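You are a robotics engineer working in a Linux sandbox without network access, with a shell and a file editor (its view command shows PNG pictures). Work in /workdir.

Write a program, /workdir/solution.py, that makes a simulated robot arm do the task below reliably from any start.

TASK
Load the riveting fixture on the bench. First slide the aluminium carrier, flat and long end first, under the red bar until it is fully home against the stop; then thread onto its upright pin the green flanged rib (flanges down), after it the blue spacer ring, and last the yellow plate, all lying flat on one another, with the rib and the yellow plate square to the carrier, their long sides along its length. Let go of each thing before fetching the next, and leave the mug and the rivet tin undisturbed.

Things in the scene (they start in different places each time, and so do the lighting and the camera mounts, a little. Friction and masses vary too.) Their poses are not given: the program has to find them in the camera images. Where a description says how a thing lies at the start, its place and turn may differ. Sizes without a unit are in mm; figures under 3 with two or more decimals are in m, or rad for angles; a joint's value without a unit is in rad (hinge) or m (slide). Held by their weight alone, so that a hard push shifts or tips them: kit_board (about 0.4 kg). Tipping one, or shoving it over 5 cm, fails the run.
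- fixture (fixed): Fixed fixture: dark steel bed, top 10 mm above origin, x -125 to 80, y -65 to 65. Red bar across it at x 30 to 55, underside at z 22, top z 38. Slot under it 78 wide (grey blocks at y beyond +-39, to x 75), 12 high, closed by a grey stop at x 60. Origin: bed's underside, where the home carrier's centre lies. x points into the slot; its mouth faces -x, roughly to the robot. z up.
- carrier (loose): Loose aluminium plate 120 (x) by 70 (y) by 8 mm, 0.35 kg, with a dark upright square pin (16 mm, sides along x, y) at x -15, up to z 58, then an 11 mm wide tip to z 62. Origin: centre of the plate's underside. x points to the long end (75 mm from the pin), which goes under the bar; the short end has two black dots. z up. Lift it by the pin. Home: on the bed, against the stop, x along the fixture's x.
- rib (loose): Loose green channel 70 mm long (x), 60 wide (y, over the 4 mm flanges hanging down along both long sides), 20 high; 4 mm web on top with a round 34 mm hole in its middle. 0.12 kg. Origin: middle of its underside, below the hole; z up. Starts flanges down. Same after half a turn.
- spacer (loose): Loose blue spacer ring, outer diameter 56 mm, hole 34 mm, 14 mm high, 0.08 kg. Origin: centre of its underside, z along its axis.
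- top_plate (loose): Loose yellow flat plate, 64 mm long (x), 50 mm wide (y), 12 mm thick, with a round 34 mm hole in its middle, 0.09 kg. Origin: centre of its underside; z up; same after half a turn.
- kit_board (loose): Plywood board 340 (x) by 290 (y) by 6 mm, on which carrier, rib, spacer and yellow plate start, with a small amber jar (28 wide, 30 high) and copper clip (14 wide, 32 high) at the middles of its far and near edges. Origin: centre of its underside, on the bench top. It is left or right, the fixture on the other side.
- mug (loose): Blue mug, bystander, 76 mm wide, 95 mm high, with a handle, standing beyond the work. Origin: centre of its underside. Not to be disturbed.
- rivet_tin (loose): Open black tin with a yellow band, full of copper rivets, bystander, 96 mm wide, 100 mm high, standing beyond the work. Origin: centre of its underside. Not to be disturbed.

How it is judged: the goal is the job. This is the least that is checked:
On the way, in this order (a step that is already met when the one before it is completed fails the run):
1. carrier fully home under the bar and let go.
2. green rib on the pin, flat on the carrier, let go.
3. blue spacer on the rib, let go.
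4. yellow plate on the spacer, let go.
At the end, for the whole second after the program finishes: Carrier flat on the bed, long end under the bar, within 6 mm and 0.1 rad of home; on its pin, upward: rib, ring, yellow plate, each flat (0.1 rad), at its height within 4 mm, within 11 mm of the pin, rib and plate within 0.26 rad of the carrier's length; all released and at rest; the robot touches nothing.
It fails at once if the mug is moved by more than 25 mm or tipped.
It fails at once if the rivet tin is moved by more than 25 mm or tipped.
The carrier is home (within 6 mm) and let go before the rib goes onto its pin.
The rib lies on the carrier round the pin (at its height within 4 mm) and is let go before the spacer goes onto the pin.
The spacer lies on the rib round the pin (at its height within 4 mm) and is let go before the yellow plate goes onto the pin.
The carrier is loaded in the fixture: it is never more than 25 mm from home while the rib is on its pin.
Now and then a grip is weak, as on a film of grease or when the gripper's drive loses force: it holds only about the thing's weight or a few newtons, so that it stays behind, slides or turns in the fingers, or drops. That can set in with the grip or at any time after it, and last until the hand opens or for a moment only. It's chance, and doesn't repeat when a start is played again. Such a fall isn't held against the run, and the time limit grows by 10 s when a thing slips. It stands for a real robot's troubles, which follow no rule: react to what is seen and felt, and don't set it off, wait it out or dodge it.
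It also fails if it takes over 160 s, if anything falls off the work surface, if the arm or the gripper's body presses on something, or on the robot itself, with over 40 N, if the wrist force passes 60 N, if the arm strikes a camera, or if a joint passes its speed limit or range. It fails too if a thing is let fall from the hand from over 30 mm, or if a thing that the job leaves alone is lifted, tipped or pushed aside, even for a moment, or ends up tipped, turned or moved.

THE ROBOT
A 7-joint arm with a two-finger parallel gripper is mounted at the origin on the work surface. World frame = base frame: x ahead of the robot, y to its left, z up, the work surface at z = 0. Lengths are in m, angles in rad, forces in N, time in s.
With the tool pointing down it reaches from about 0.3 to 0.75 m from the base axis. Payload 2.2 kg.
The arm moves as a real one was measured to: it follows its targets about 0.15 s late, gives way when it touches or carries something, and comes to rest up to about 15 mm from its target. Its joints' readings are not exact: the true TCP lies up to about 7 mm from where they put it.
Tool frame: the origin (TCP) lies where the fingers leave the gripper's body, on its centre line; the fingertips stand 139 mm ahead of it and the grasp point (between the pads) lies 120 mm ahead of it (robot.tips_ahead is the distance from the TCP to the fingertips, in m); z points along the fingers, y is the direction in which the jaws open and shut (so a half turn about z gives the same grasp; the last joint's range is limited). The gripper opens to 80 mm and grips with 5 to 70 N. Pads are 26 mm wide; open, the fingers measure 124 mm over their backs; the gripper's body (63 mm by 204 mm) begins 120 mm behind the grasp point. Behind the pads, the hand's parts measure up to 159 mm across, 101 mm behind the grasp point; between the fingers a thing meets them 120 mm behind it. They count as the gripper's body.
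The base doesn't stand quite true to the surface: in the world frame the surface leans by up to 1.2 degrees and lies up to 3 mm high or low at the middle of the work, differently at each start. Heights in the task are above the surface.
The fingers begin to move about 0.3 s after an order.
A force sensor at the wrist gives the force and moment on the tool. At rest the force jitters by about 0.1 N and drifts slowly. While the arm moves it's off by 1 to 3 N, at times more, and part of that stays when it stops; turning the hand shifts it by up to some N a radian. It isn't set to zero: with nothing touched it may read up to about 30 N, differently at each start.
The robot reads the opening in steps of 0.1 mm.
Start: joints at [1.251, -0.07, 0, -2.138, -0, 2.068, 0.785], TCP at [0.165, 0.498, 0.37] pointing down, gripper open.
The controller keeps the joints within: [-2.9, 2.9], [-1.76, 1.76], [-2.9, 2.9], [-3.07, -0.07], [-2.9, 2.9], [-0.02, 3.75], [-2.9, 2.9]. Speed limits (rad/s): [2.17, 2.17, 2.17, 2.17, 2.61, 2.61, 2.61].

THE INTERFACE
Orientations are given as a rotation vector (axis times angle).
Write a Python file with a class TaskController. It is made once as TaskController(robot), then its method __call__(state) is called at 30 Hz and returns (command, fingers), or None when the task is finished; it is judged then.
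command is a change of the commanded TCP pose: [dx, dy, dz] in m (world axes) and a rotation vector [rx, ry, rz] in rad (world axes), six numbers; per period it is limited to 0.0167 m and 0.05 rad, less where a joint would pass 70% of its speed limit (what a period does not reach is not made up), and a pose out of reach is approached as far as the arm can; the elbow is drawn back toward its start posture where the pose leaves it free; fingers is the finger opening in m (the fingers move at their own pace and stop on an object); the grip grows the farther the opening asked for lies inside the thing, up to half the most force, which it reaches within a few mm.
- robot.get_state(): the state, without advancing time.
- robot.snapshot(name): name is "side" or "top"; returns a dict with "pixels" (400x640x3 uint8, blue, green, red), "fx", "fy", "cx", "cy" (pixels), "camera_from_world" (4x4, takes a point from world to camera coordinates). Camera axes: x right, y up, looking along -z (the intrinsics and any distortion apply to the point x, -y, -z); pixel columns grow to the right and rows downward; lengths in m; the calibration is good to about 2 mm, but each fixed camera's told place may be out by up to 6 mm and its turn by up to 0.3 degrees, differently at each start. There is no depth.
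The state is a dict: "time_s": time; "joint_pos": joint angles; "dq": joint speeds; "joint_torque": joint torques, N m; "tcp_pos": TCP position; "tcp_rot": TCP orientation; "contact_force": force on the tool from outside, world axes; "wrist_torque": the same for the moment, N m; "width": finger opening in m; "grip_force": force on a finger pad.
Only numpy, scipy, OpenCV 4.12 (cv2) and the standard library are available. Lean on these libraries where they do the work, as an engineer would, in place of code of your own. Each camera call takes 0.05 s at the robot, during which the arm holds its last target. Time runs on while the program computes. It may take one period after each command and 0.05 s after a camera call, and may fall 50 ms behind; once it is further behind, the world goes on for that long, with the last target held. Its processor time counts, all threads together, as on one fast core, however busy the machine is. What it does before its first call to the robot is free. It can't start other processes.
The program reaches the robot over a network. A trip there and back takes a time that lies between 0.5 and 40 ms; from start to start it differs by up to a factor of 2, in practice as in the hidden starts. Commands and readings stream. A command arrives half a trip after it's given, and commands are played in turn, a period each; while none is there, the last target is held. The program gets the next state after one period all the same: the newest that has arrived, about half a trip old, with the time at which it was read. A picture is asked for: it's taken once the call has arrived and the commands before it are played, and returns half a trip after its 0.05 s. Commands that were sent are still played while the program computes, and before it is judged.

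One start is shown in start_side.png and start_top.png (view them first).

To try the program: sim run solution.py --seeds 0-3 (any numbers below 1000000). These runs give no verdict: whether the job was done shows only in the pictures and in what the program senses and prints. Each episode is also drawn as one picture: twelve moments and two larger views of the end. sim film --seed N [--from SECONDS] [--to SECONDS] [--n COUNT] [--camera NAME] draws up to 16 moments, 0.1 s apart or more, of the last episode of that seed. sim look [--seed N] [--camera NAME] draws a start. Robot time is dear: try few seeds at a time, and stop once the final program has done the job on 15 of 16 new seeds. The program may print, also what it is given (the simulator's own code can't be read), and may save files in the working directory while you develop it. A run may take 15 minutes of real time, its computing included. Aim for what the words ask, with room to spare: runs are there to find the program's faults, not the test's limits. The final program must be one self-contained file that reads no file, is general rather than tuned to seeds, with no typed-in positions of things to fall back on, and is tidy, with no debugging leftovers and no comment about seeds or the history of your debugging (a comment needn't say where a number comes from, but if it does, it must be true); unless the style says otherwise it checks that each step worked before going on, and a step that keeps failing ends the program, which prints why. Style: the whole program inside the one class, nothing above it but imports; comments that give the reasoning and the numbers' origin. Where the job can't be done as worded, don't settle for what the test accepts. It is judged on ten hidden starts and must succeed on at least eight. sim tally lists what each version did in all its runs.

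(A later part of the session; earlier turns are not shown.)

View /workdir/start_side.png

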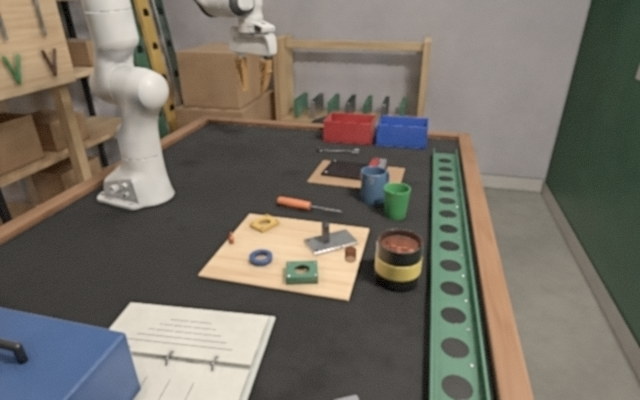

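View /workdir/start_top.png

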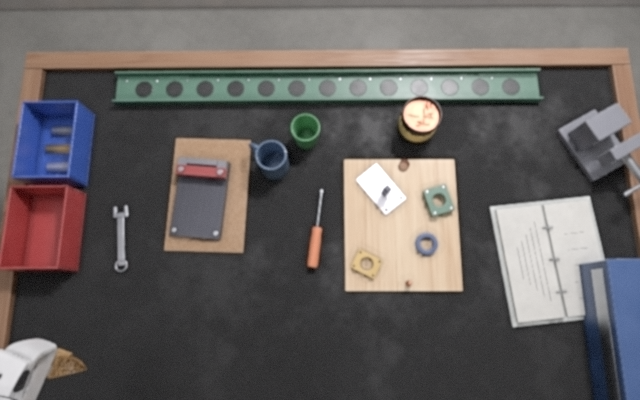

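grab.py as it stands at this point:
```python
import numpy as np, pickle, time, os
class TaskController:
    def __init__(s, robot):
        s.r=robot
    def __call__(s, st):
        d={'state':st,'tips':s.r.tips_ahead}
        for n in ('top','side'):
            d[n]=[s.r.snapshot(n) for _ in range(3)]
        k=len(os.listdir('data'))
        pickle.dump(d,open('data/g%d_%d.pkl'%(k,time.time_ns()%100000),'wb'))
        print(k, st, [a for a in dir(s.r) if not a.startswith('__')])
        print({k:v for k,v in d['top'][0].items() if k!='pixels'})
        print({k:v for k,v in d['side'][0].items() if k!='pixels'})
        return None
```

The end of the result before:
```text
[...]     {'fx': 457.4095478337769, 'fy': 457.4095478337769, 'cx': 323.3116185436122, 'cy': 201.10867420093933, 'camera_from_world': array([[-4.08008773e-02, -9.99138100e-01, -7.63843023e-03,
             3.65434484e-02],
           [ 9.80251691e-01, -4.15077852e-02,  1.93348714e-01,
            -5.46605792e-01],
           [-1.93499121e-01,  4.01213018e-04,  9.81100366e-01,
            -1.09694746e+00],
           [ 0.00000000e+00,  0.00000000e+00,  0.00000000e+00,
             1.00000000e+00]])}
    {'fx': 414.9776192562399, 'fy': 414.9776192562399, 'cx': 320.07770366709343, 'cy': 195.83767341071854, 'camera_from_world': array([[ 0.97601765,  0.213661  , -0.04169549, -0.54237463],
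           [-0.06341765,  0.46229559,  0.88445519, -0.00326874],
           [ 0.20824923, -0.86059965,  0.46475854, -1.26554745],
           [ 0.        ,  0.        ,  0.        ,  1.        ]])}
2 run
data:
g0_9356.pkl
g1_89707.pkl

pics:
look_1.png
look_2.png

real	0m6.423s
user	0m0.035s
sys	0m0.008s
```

```bash
cd /workdir; rm data/*; cat > grab.py <<'E'
import numpy as np, pickle, time, os
class TaskController:
    def __init__(s, robot):
        s.r=robot
    def __call__(s, st):
        d={'state':st}
        for n in ('top','side'):
            d[n]=[s.r.snapshot(n) for _ in range(2)]
        k='%06d'%int(abs(d['top'][0]['camera_from_world'][2,3])*1e6%1e6)
        pickle.dump(d,open('data/g%s.pkl'%k,'wb'))
        print(k)
        return None
E
sim run grab.py --seeds 0-19 > grab.log; grep -E "^seed|^    [0-9]" grab.log | paste - - | awk '{gsub(":","",$2); system("mv data/g"$NF".pkl data/s"$2".pkl")}'; ls data
cat > mont.py <<'E'
import pickle,cv2,numpy as np
for cam in('top','side'):
  ims=[pickle.load(open(f'data/s{i}.pkl','rb'))[cam][0]['pixels'] for i in range(20)]
  if cam=='top': ims=[i[70:350,100:540] for i in ims]
  else: ims=[i[90:350,130:530] for i in ims]
  cv2.imwrite(f'pics/m_{cam}.png',np.vstack([np.hstack(ims[r*4:r*4+4]) for r in range(5)]))
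E
python3 mont.py
```

View /workdir/pics/m_top.png

View /workdir/pics/m_side.png

```text
s0.pkl
s1.pkl
s10.pkl
s11.pkl
s12.pkl
s13.pkl
s14.pkl
s15.pkl
s16.pkl
s17.pkl
s18.pkl
s19.pkl
s2.pkl
s3.pkl
s4.pkl
s5.pkl
s6.pkl
s7.pkl
s8.pkl
s9.pkl
```

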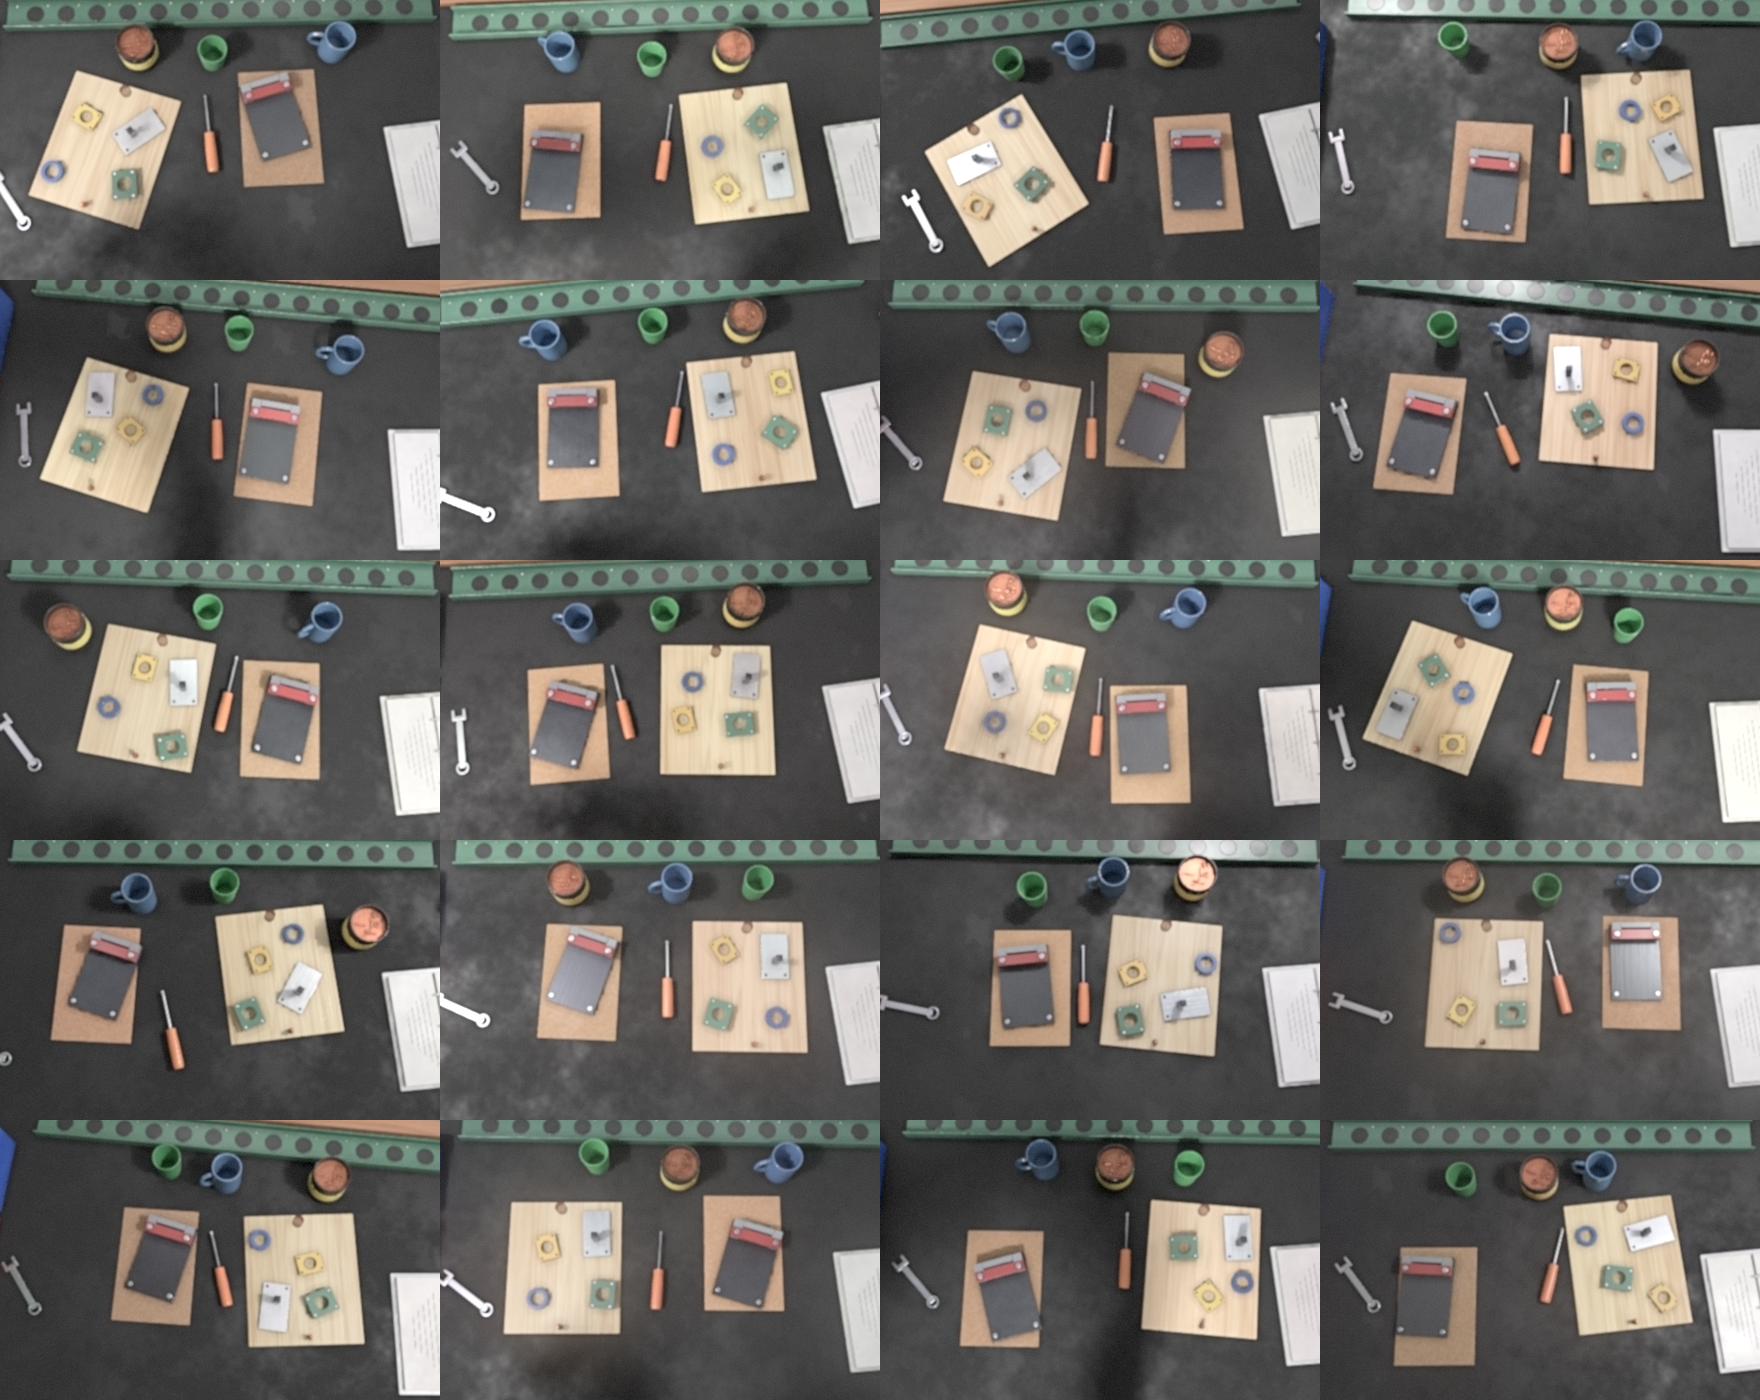

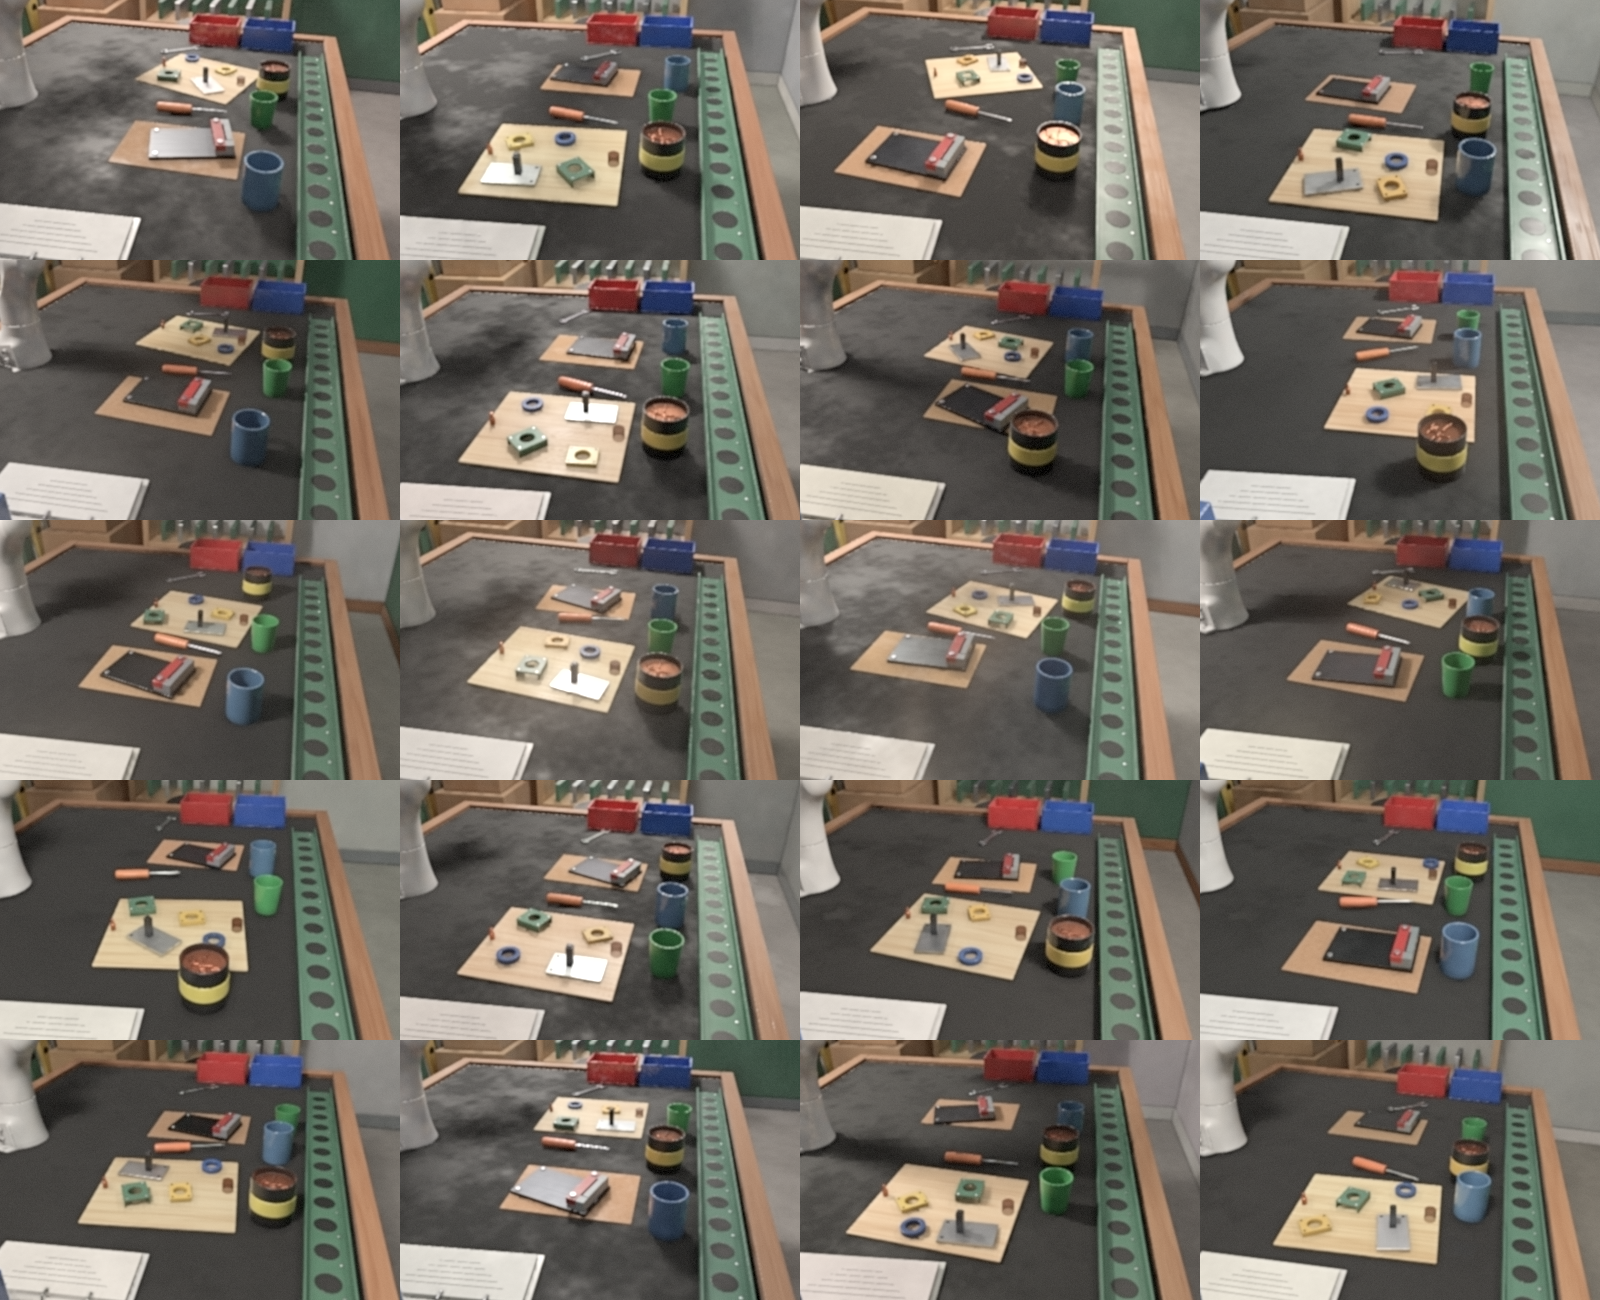

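```bash
cd /workdir; cat > util.py <<'E'
import pickle,cv2,numpy as np
def load(i): return pickle.load(open(f'data/s{i}.pkl','rb'))
def proj(s,P):
    T=s['camera_from_world']; c=P@T[:3,:3].T+T[:3,3]
    return np.stack([s['cx']+s['fx']*c[...,0]/-c[...,2], s['cy']+s['fy']*-c[...,1]/-c[...,2]],-1)
def rect(s,z,x0,x1,y0,y1,res):
    xs=np.arange(x1,x0,-res); ys=np.arange(y1,y0,-res)
    X,Y=np.meshgrid(xs,ys,indexing='ij')
    uv=proj(s,np.stack([X,Y,0*X+z],-1)).astype(np.float32)
    return cv2.remap(s['pixels'],uv[...,0],uv[...,1],cv2.INTER_CUBIC)
E
python3 -c "
from util import *
ims=[rect(load(i)['top'][0],0.01,0.25,0.8,-0.5,0.5,0.0006) for i in (0,7)]
cv2.imwrite('pics/r.png',np.vstack(ims))
for c in ('top','side'):
  for i in range(4):
    T=load(i)[c][0]['camera_from_world']; print(c,np.linalg.inv(T)[:3,3])
d=load(0); a=d['top'][0]['pixels'].astype(float); b=d['top'][1]['pixels'].astype(float); print((a-b).std()/1.41)
"
```

View /workdir/pics/r.png

```text
top [ 0.32339474 -0.01051676  1.16001933]
top [0.32504389 0.01426367 1.18218022]
top [0.31275518 0.01350761 1.18254182]
top [0.30650031 0.00632616 1.17781493]
side [ 0.78388782 -0.99285784  0.54855515]
side [ 0.79270919 -0.97173426  0.56845046]
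side [ 0.77748209 -0.97656442  0.57985083]
side [ 0.7522165  -0.96603166  0.55403098]
1.9456297465966292
```

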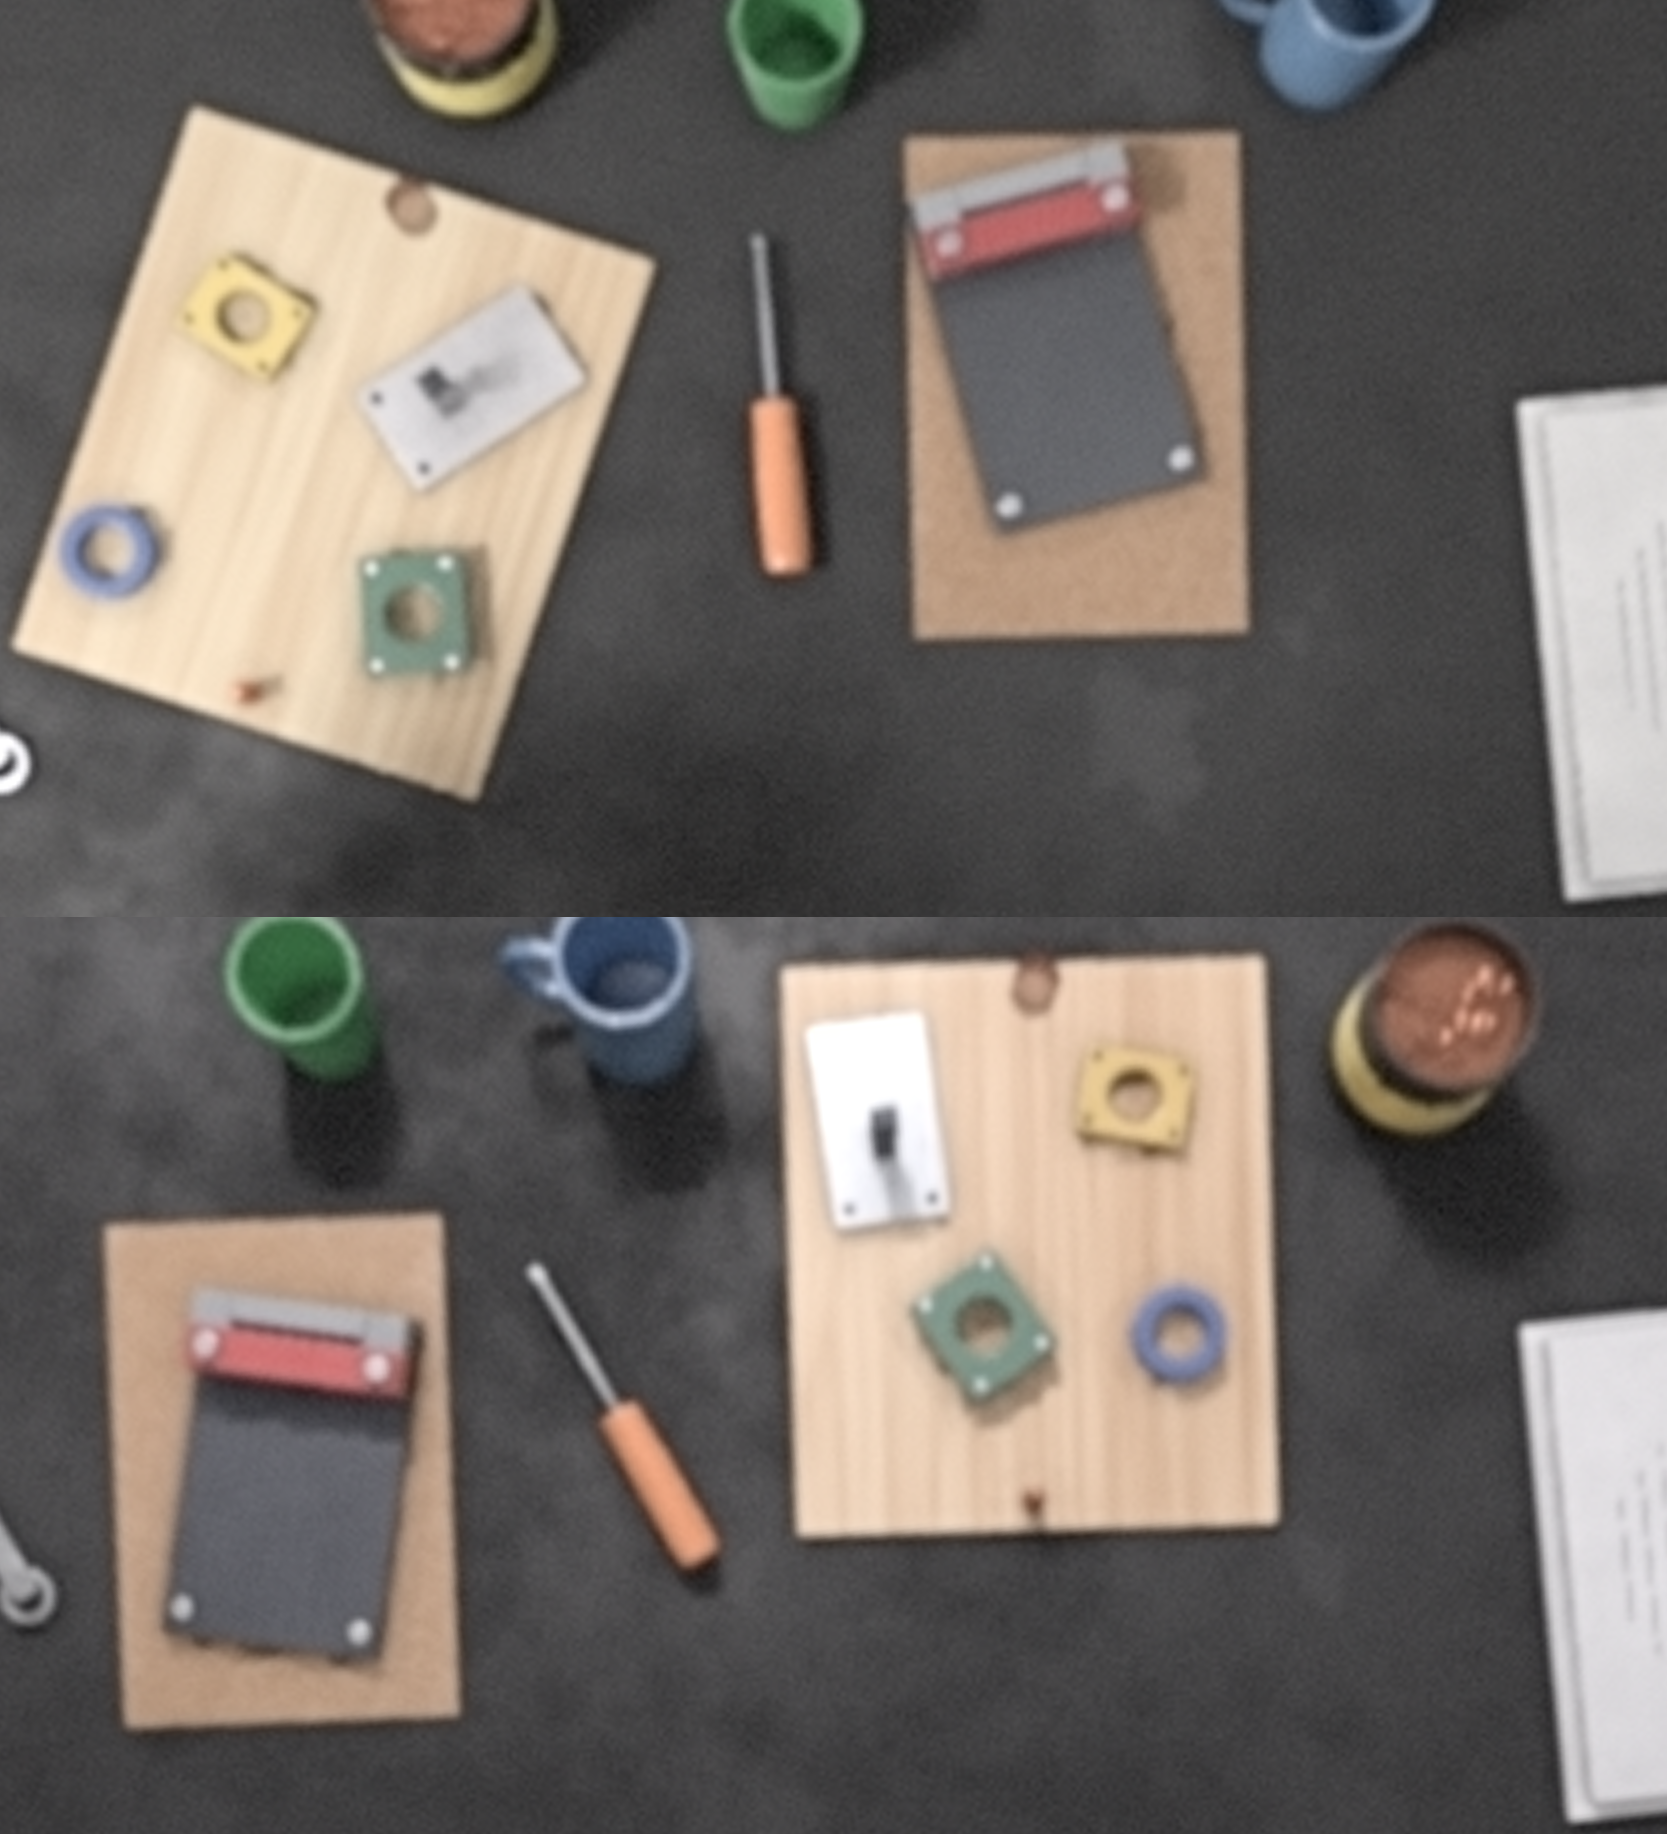

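```bash
cd /workdir; cat > feat.py <<'E'
from util import *
rows=[]
for i in (1,2,4,6,10,13,15,18):
    im=rect(load(i)['top'][0],0.015,0.28,0.82,-0.5,0.5,0.0025).astype(np.float32)
    b,g,r=cv2.split(im); s=(b+g+r)/3+20
    F=[(g-np.maximum(r,b))/s*4,(b-np.maximum(r,g))/s*3,((g-b)-0.7*np.abs(r-g))/s*2.5,(r-g-np.abs(g-b))/s*2]
    rows.append(np.hstack([im]+[cv2.cvtColor(np.clip(f*255,0,255),cv2.COLOR_GRAY2BGR) for f in F]))
cv2.imwrite('pics/f.png',np.vstack(rows))
E
python3 feat.py
```

View /workdir/pics/f.png

```text
[ WARN:0@0.302] global loadsave.cpp:1063 imwrite_ Unsupported depth image for selected encoder is fallbacked to CV_8U.
```

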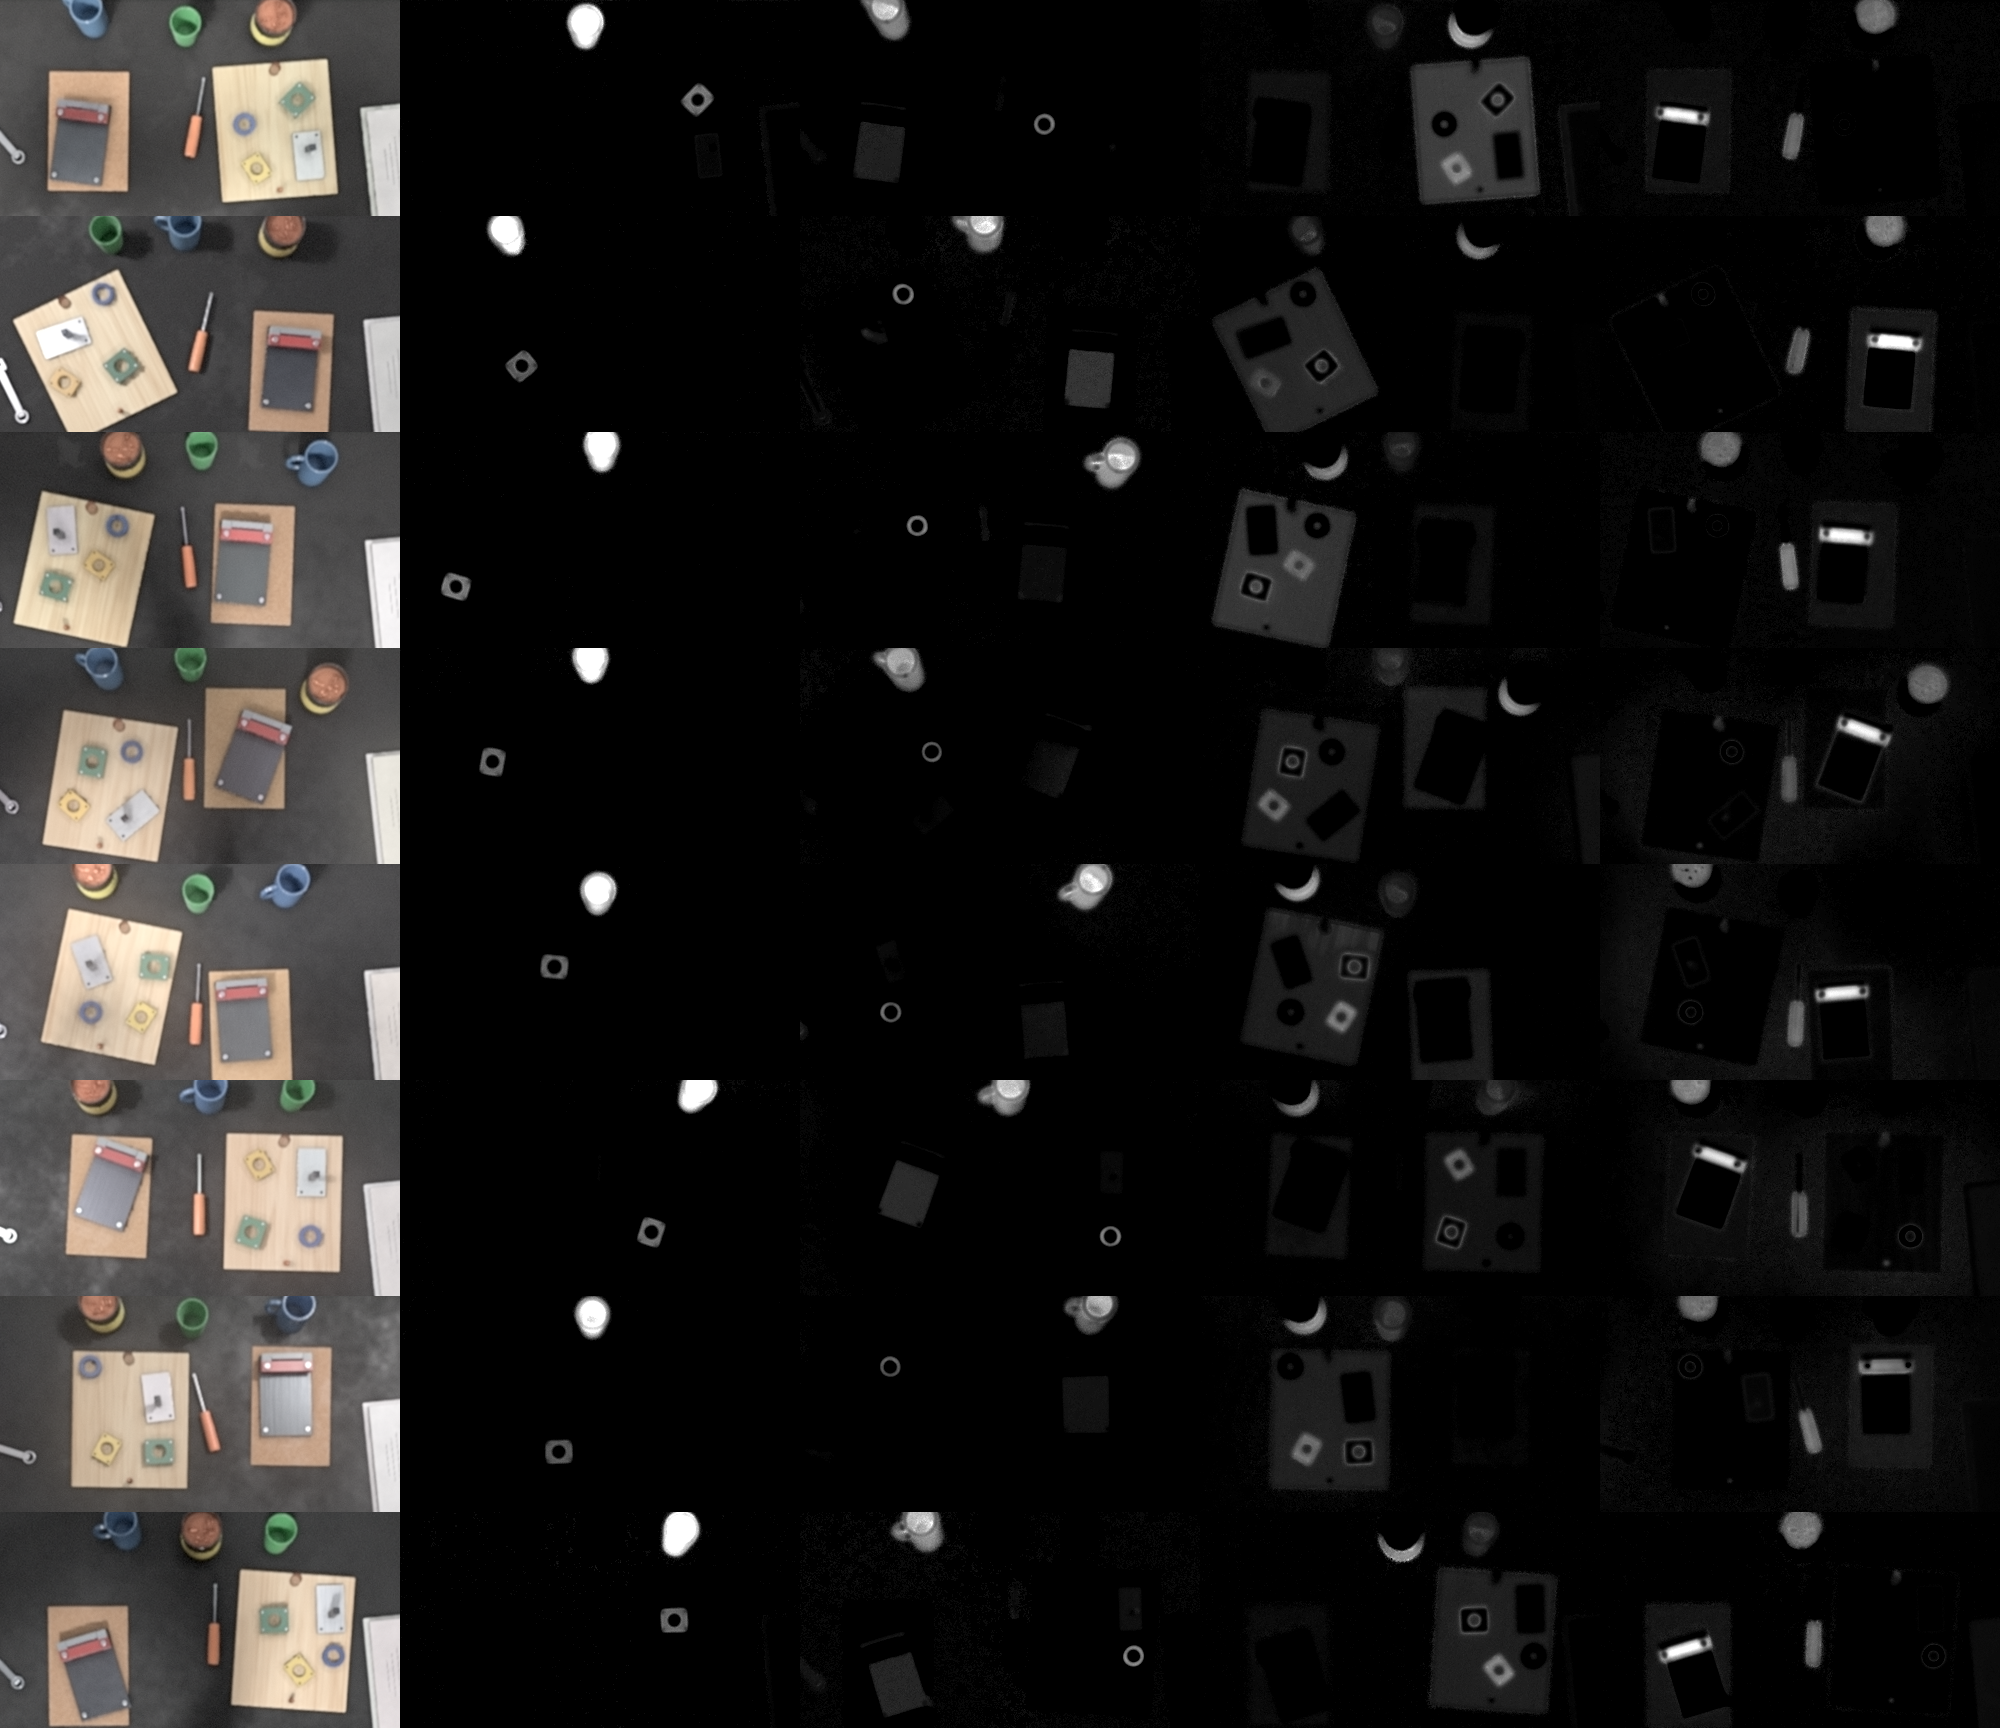

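```bash
cd /workdir; cat > vis.py <<'E'
import numpy as np, cv2
from scipy.optimize import least_squares
from scipy.special import expit
class V:
    # solids in mm: x, y, half x, half y (None: disc), hole radius, z0, z1
    MODELS={
     'fixture':[(-22.5,0,102.5,65,0,0,10),(52.5,52,22.5,13,0,10,22),(52.5,-52,22.5,13,0,10,22),(67.5,0,7.5,39,0,10,22),(42.5,0,12.5,65,0,22,38)],
     'carrier':[(0,0,60,35,0,0,8),(-15,0,8,8,0,8,60)],
     'rib':[(0,0,35,30,17,16,20)],
     'spacer':[(0,0,28,None,17,0,14)],
     'plate':[(0,0,32,25,17,0,12)]}
    def __init__(s,shot): s.shot=shot; s.img=shot['pixels'].astype(np.float32)
    def project(s,P):
        sh=s.shot;T=sh['camera_from_world']; c=P@T[:3,:3].T+T[:3,3]
        return np.stack([sh['cx']-sh['fx']*c[...,0]/c[...,2], sh['cy']+sh['fy']*c[...,1]/c[...,2]],-1)
    def plan_view(s,z):
        X,Y=np.meshgrid(np.arange(.24,.80,.0025),np.arange(-.56,.56,.0025),indexing='ij')
        uv=s.project(np.stack([X,Y,0*X+z],-1)).astype(np.float32)
        return cv2.remap(s.img,uv[...,0],uv[...,1],cv2.INTER_LINEAR),X,Y
    @staticmethod
    def sdf(sol,x,y):
        cx,cy,hx,hy,hole=sol[:5]
        x=x-cx;y=y-cy
        d=np.hypot(x,y)-hx if hy is None else np.maximum(abs(x)-hx,abs(y)-hy)
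        return np.maximum(d,hole-np.hypot(x,y)) if hole else d
    def coarse(s,name,base):
        sol=s.MODELS[name][4 if name=='fixture' else 0]
        im,X,Y=s.plan_view(base+sol[6]/1e3)
        b,g,r=cv2.split(im); m=(b+g+r)/3+20
        f={'fixture':(r-g-abs(g-b))/m,'rib':(g-np.maximum(r,b))/m,'spacer':(b-np.maximum(r,g))/m,'plate':(g-b-.7*abs(r-g))/m,
           'carrier':(m-3*(im.max(2)-im.min(2)))/500}[name]
        f=np.maximum(f,0)
        n=int((np.hypot(sol[2],sol[3] or 0)+8)/2.5)
        u,v=np.meshgrid(np.arange(-n,n+1)*2.5,np.arange(-n,n+1)*2.5,indexing='ij')
        best=[]
        for a in (np.arange(0,np.pi,np.pi/18) if sol[3] else [0]):
            c,sn=np.cos(a),np.sin(a)
            d=s.sdf((0,0)+sol[2:],c*u+sn*v,-sn*u+c*v)
            t=expit(-d/1.5).astype(np.float32); mask=(d<10).astype(np.float32)
            t=(t-(t*mask).sum()/mask.sum())*mask
            num=cv2.filter2D(f,-1,t); s1=cv2.filter2D(f,-1,mask); s2=cv2.filter2D(f*f,-1,mask)
            sc=num/np.sqrt((s2-s1*s1/mask.sum()+mask.sum()*.02**2)*(t*t).sum())
            best.append(sc)
        best=np.array(best); k,i,j=np.unravel_index(best.argmax(),best.shape)
        mx=best.max(0); top=mx[i,j]; mx[np.hypot(X-X[i,j],Y-Y[i,j])<.06]=0
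        a=k*np.pi/18
        if name=='fixture' and np.cos(a)<0: a-=np.pi
        return np.array([X[i,j]-sol[0]/1e3*np.cos(a),Y[i,j]-sol[0]/1e3*np.sin(a),a]),top,mx.max()
    def fit(s,name,pose,base,w=(1,1,1),blur=(1.3,2.0)):
        sh=s.shot;Ti=np.linalg.inv(sh['camera_from_world']); eye=Ti[:3,3]
        model=s.MODELS[name]
        c=s.project(np.array([pose[0],pose[1],base])).round().astype(int)
        U,Vv=np.meshgrid(np.arange(max(c[0]-70,0),min(c[0]+70,640)),np.arange(max(c[1]-70,0),min(c[1]+70,400)))
        U=U.ravel();Vv=Vv.ravel()
        ray=np.stack([(U-sh['cx'])/sh['fx'],-(Vv-sh['cy'])/sh['fy'],-np.ones(len(U))],-1)@Ti[:3,:3].T
        slope=ray[:,:2]/ray[:,2:]; foot=eye[:2]+slope*(base-eye[2])
        def dists(p):
            R=np.array([[np.cos(p[2]),-np.sin(p[2])],[np.sin(p[2]),np.cos(p[2])]])
            f=(foot-p[:2])@R*1e3; sl=slope@R
            out=[]
            for sol in model:
                z=np.linspace(sol[5],sol[6],int((sol[6]-sol[5])/8)+2 if sol[6]-sol[5]>3 else 1)[:,None]
                d=s.sdf(sol,f[:,0]+sl[:,0]*z,f[:,1]+sl[:,1]*z)
                if len(d)>1: out.append(d.min(0))
                out.append(d[-1])
            return np.array(out)
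        keep=dists(pose).min(0)<8
        foot,slope=foot[keep],slope[keep]
        px=cv2.cvtColor(s.img[Vv[keep],U[keep]][None],cv2.COLOR_BGR2YCrCb)[0]
        bg=np.vstack([np.ones(len(foot)),(foot-pose[:2]).T*10])
        def res(p):
            D=dists(p); out=[]
            for bl,ch,wt in((blur[0],px[:,:1],w[0]),(blur[1],px[:,1:],w[1])):
                cov=expit(-D/bl)
                free=np.cumprod((1-cov)[::-1],0)[::-1]
                cov[:-1]*=free[1:]
                A=np.vstack([bg,cov])
                col=np.linalg.solve(A@A.T+1e-3*np.eye(len(A)),A@ch)
                out.append(wt*(ch-A.T@col).ravel())
            return np.concatenate(out)
        r=least_squares(lambda q:res(pose+q*[1e-3,1e-3,.02]),np.zeros(3),loss='soft_l1',f_scale=4,xtol=1e-2,ftol=1e-3,max_nfev=15)
        return pose+r.x*[1e-3,1e-3,.02], r.cost/len(foot)
E
cat > t1.py <<'E'
from util import *; from vis import *; import time
cv2.setNumThreads(1)
BASE=dict(fixture=0,carrier=.006,rib=.006,spacer=.006,plate=.006)
out={}
for i in range(20):
    sh=load(i)['top'][0]; v=V(sh); line=''
    for n in BASE:
        t=time.process_time(); p,a,b=v.coarse(n,BASE[n]); t1=time.process_time()
        turns={'carrier':[0,np.pi],'rib':[0,np.pi/2],'plate':[0,np.pi/2]}.get(n,[0])
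        fs=sorted([v.fit(n,p+[0,0,d],BASE[n],w=(.4,1)) for d in turns],key=lambda x:x[1])
        q=fs[0][0]; out[i,n]=q
        line+=f'{n[:3]} {q[0]:.3f} {q[1]:.3f} {q[2]:.2f} [{a:.2f} {b:.2f} {fs[-1][1]/fs[0][1]:.1f}] '
    print(i,line)
print(t1-t,time.process_time()-t1)
pickle.dump(out,open('poses.pkl','wb'))
E
cat > avg.py <<'E'
from util import *
out=pickle.load(open('poses.pkl','rb'))
T=[]
for n,z,h in(('fixture',.011,.14),('fixture',.039,.14),('carrier',.014,.07),('rib',.026,.07),('spacer',.02,.07),('plate',.018,.07)):
    acc=0
    for i in range(20):
        sh=load(i)['top'][0];p=out[i,n]
        u,v=np.meshgrid(np.linspace(-h,h,561),np.linspace(h,-h,561))
        c,s=np.cos(p[2]),np.sin(p[2])
        uv=proj(sh,np.stack([p[0]+c*u-s*v,p[1]+s*u+c*v,0*u+z],-1)).astype(np.float32)
        acc=acc+cv2.remap(sh['pixels'],uv[...,0],uv[...,1],cv2.INTER_CUBIC)/20
    T.append(acc.astype(np.uint8))
cv2.imwrite('pics/avg.png',np.vstack([np.hstack(T[:3]),np.hstack(T[3:])]))
E
OMP_NUM_THREADS=1 python3 t1.py; python3 avg.py
```

View /workdir/pics/avg.png

```text
0 fix 0.617 -0.128 0.27 [0.75 0.57 1.0] car 0.567 0.216 5.30 [0.91 0.65 1.7] rib 0.431 0.246 0.04 [0.81 0.50 1.3] spa 0.469 0.431 -0.04 [0.88 0.41 1.0] pla 0.608 0.352 1.00 [0.79 0.38 2.0] 
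1 fix 0.488 0.297 -0.13 [0.80 0.58 1.0] car 0.432 -0.270 3.25 [0.88 0.65 2.7] rib 0.569 -0.241 2.37 [0.84 0.52 2.2] spa 0.510 -0.110 -0.06 [0.80 0.56 1.0] pla 0.399 -0.140 0.58 [0.76 0.41 2.2] 
2 fix 0.461 -0.228 -0.10 [0.74 0.57 1.0] car 0.518 0.342 1.92 [0.84 0.64 1.4] rib 0.445 0.193 2.25 [0.81 0.54 1.3] spa 0.625 0.241 0.20 [0.82 0.57 1.0] pla 0.405 0.338 1.05 [0.53 0.38 1.6] 
3 fix 0.406 0.152 -0.08 [0.72 0.59 1.0] car 0.481 -0.301 3.57 [0.88 0.64 1.6] rib 0.476 -0.142 3.04 [0.83 0.53 1.7] spa 0.597 -0.199 0.20 [0.87 0.61 1.0] pla 0.610 -0.293 2.09 [0.68 0.46 1.9] 
4 fix 0.516 -0.110 -0.09 [0.75 0.61 1.0] car 0.576 0.346 0.07 [0.87 0.68 2.9] rib 0.434 0.357 1.28 [0.83 0.61 1.8] spa 0.586 0.207 -0.10 [0.81 0.37 1.0] pla 0.487 0.253 0.99 [0.70 0.38 1.8] 
5 fix 0.556 0.235 -0.10 [0.78 0.58 1.0] car 0.576 -0.143 0.04 [0.87 0.68 1.9] rib 0.460 -0.283 0.84 [0.85 0.59 1.9] spa 0.422 -0.136 -0.03 [0.87 0.42 1.0] pla 0.590 -0.307 0.08 [0.82 0.39 2.1] 
6 fix 0.570 -0.140 -0.37 [0.76 0.64 1.0] car 0.403 0.168 5.40 [0.92 0.66 1.8] rib 0.536 0.267 2.96 [0.83 0.55 2.1] spa 0.561 0.171 -0.04 [0.73 0.29 1.0] pla 0.426 0.316 0.87 [0.80 0.41 2.2] 
7 fix 0.486 0.322 -0.13 [0.75 0.62 1.0] car 0.677 -0.027 0.14 [0.85 0.64 1.7] rib 0.548 -0.089 0.61 [0.75 0.52 1.8] spa 0.547 -0.206 -0.11 [0.86 0.41 1.0] pla 0.689 -0.179 1.40 [0.79 0.42 1.6] 
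8 fix 0.512 -0.172 -0.24 [0.72 0.53 1.0] car 0.578 0.097 0.04 [0.87 0.64 2.0] rib 0.413 0.119 1.75 [0.84 0.54 1.7] spa 0.508 0.283 -0.06 [0.86 0.43 1.0] pla 0.613 0.197 2.95 [0.78 0.42 2.1] 
9 fix 0.516 0.258 -0.30 [0.79 0.56 1.0] car 0.600 -0.212 6.11 [0.88 0.67 2.1] rib 0.472 -0.184 1.62 [0.83 0.53 2.2] spa 0.589 -0.071 0.04 [0.81 0.47 1.0] pla 0.490 -0.040 0.17 [0.74 0.38 1.9] 
10 fix 0.454 -0.107 0.08 [0.75 0.60 1.0] car 0.576 0.271 0.34 [0.92 0.70 2.3] rib 0.563 0.113 1.48 [0.80 0.55 1.9] spa 0.450 0.273 0.02 [0.79 0.32 1.0] pla 0.438 0.148 2.58 [0.83 0.42 2.8] 
11 fix 0.508 -0.157 0.07 [0.74 0.57 1.0] car 0.469 0.395 2.86 [0.88 0.67 2.4] rib 0.590 0.312 0.63 [0.81 0.52 2.0] spa 0.534 0.229 -0.27 [0.85 0.30 1.0] pla 0.400 0.244 1.63 [0.72 0.37 2.2] 
12 fix 0.565 0.298 -0.33 [0.70 0.55 1.0] car 0.514 -0.193 5.78 [0.88 0.64 1.7] rib 0.445 -0.059 0.39 [0.82 0.49 1.1] spa 0.657 -0.178 0.12 [0.80 0.42 1.0] pla 0.587 -0.091 0.32 [0.75 0.39 1.7] 
13 fix 0.581 0.215 -0.34 [0.80 0.56 1.0] car 0.590 -0.277 -0.02 [0.91 0.66 2.5] rib 0.440 -0.126 2.82 [0.84 0.52 1.5] spa 0.430 -0.275 0.06 [0.80 0.61 1.0] pla 0.610 -0.146 0.52 [0.81 0.43 2.1] 
14 fix 0.515 0.206 0.14 [0.69 0.59 1.0] car 0.457 -0.205 4.88 [0.79 0.69 1.6] rib 0.409 -0.064 0.20 [0.79 0.49 1.6] spa 0.562 -0.260 -0.02 [0.86 0.61 1.0] pla 0.535 -0.072 1.99 [0.70 0.49 1.9] 
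15 fix 0.594 -0.212 0.03 [0.63 0.61 1.0] car 0.567 0.106 0.12 [0.91 0.70 1.9] rib 0.429 0.104 1.59 [0.79 0.52 1.8] spa 0.642 0.276 -0.06 [0.76 0.39 1.0] pla 0.440 0.233 2.63 [0.78 0.42 1.9] 
16 fix 0.555 0.173 -0.21 [0.74 0.59 1.0] car 0.436 -0.127 3.12 [0.88 0.67 1.7] rib 0.458 -0.240 2.06 [0.80 0.41 1.7] spa 0.606 -0.074 0.12 [0.88 0.39 1.0] pla 0.557 -0.209 1.91 [0.75 0.38 2.0] 
17 fix 0.539 -0.191 -0.29 [0.76 0.59 1.0] car 0.589 0.203 0.07 [0.83 0.67 1.7] rib 0.431 0.178 -0.05 [0.76 0.48 1.2] spa 0.419 0.343 -0.28 [0.72 0.53 1.0] pla 0.550 0.329 0.27 [0.73 0.38 2.3] 
18 fix 0.436 0.273 0.31 [0.78 0.60 1.0] car 0.579 -0.325 0.03 [0.86 0.64 2.1] rib 0.549 -0.183 1.61 [0.82 0.48 1.2] spa 0.462 -0.332 -0.12 [0.82 0.41 1.0] pla 0.424 -0.246 0.68 [0.85 0.43 2.0] 
19 fix 0.475 0.303 -0.05 [0.73 0.59 1.0] car 0.618 -0.273 4.99 [0.85 0.63 1.9] rib 0.497 -0.185 1.42 [0.77 0.48 1.8] spa 0.609 -0.108 -0.12 [0.79 0.61 1.0] pla 0.448 -0.301 0.63 [0.57 0.39 1.8] 
0.5296105239999989 0.051228522000002386
```

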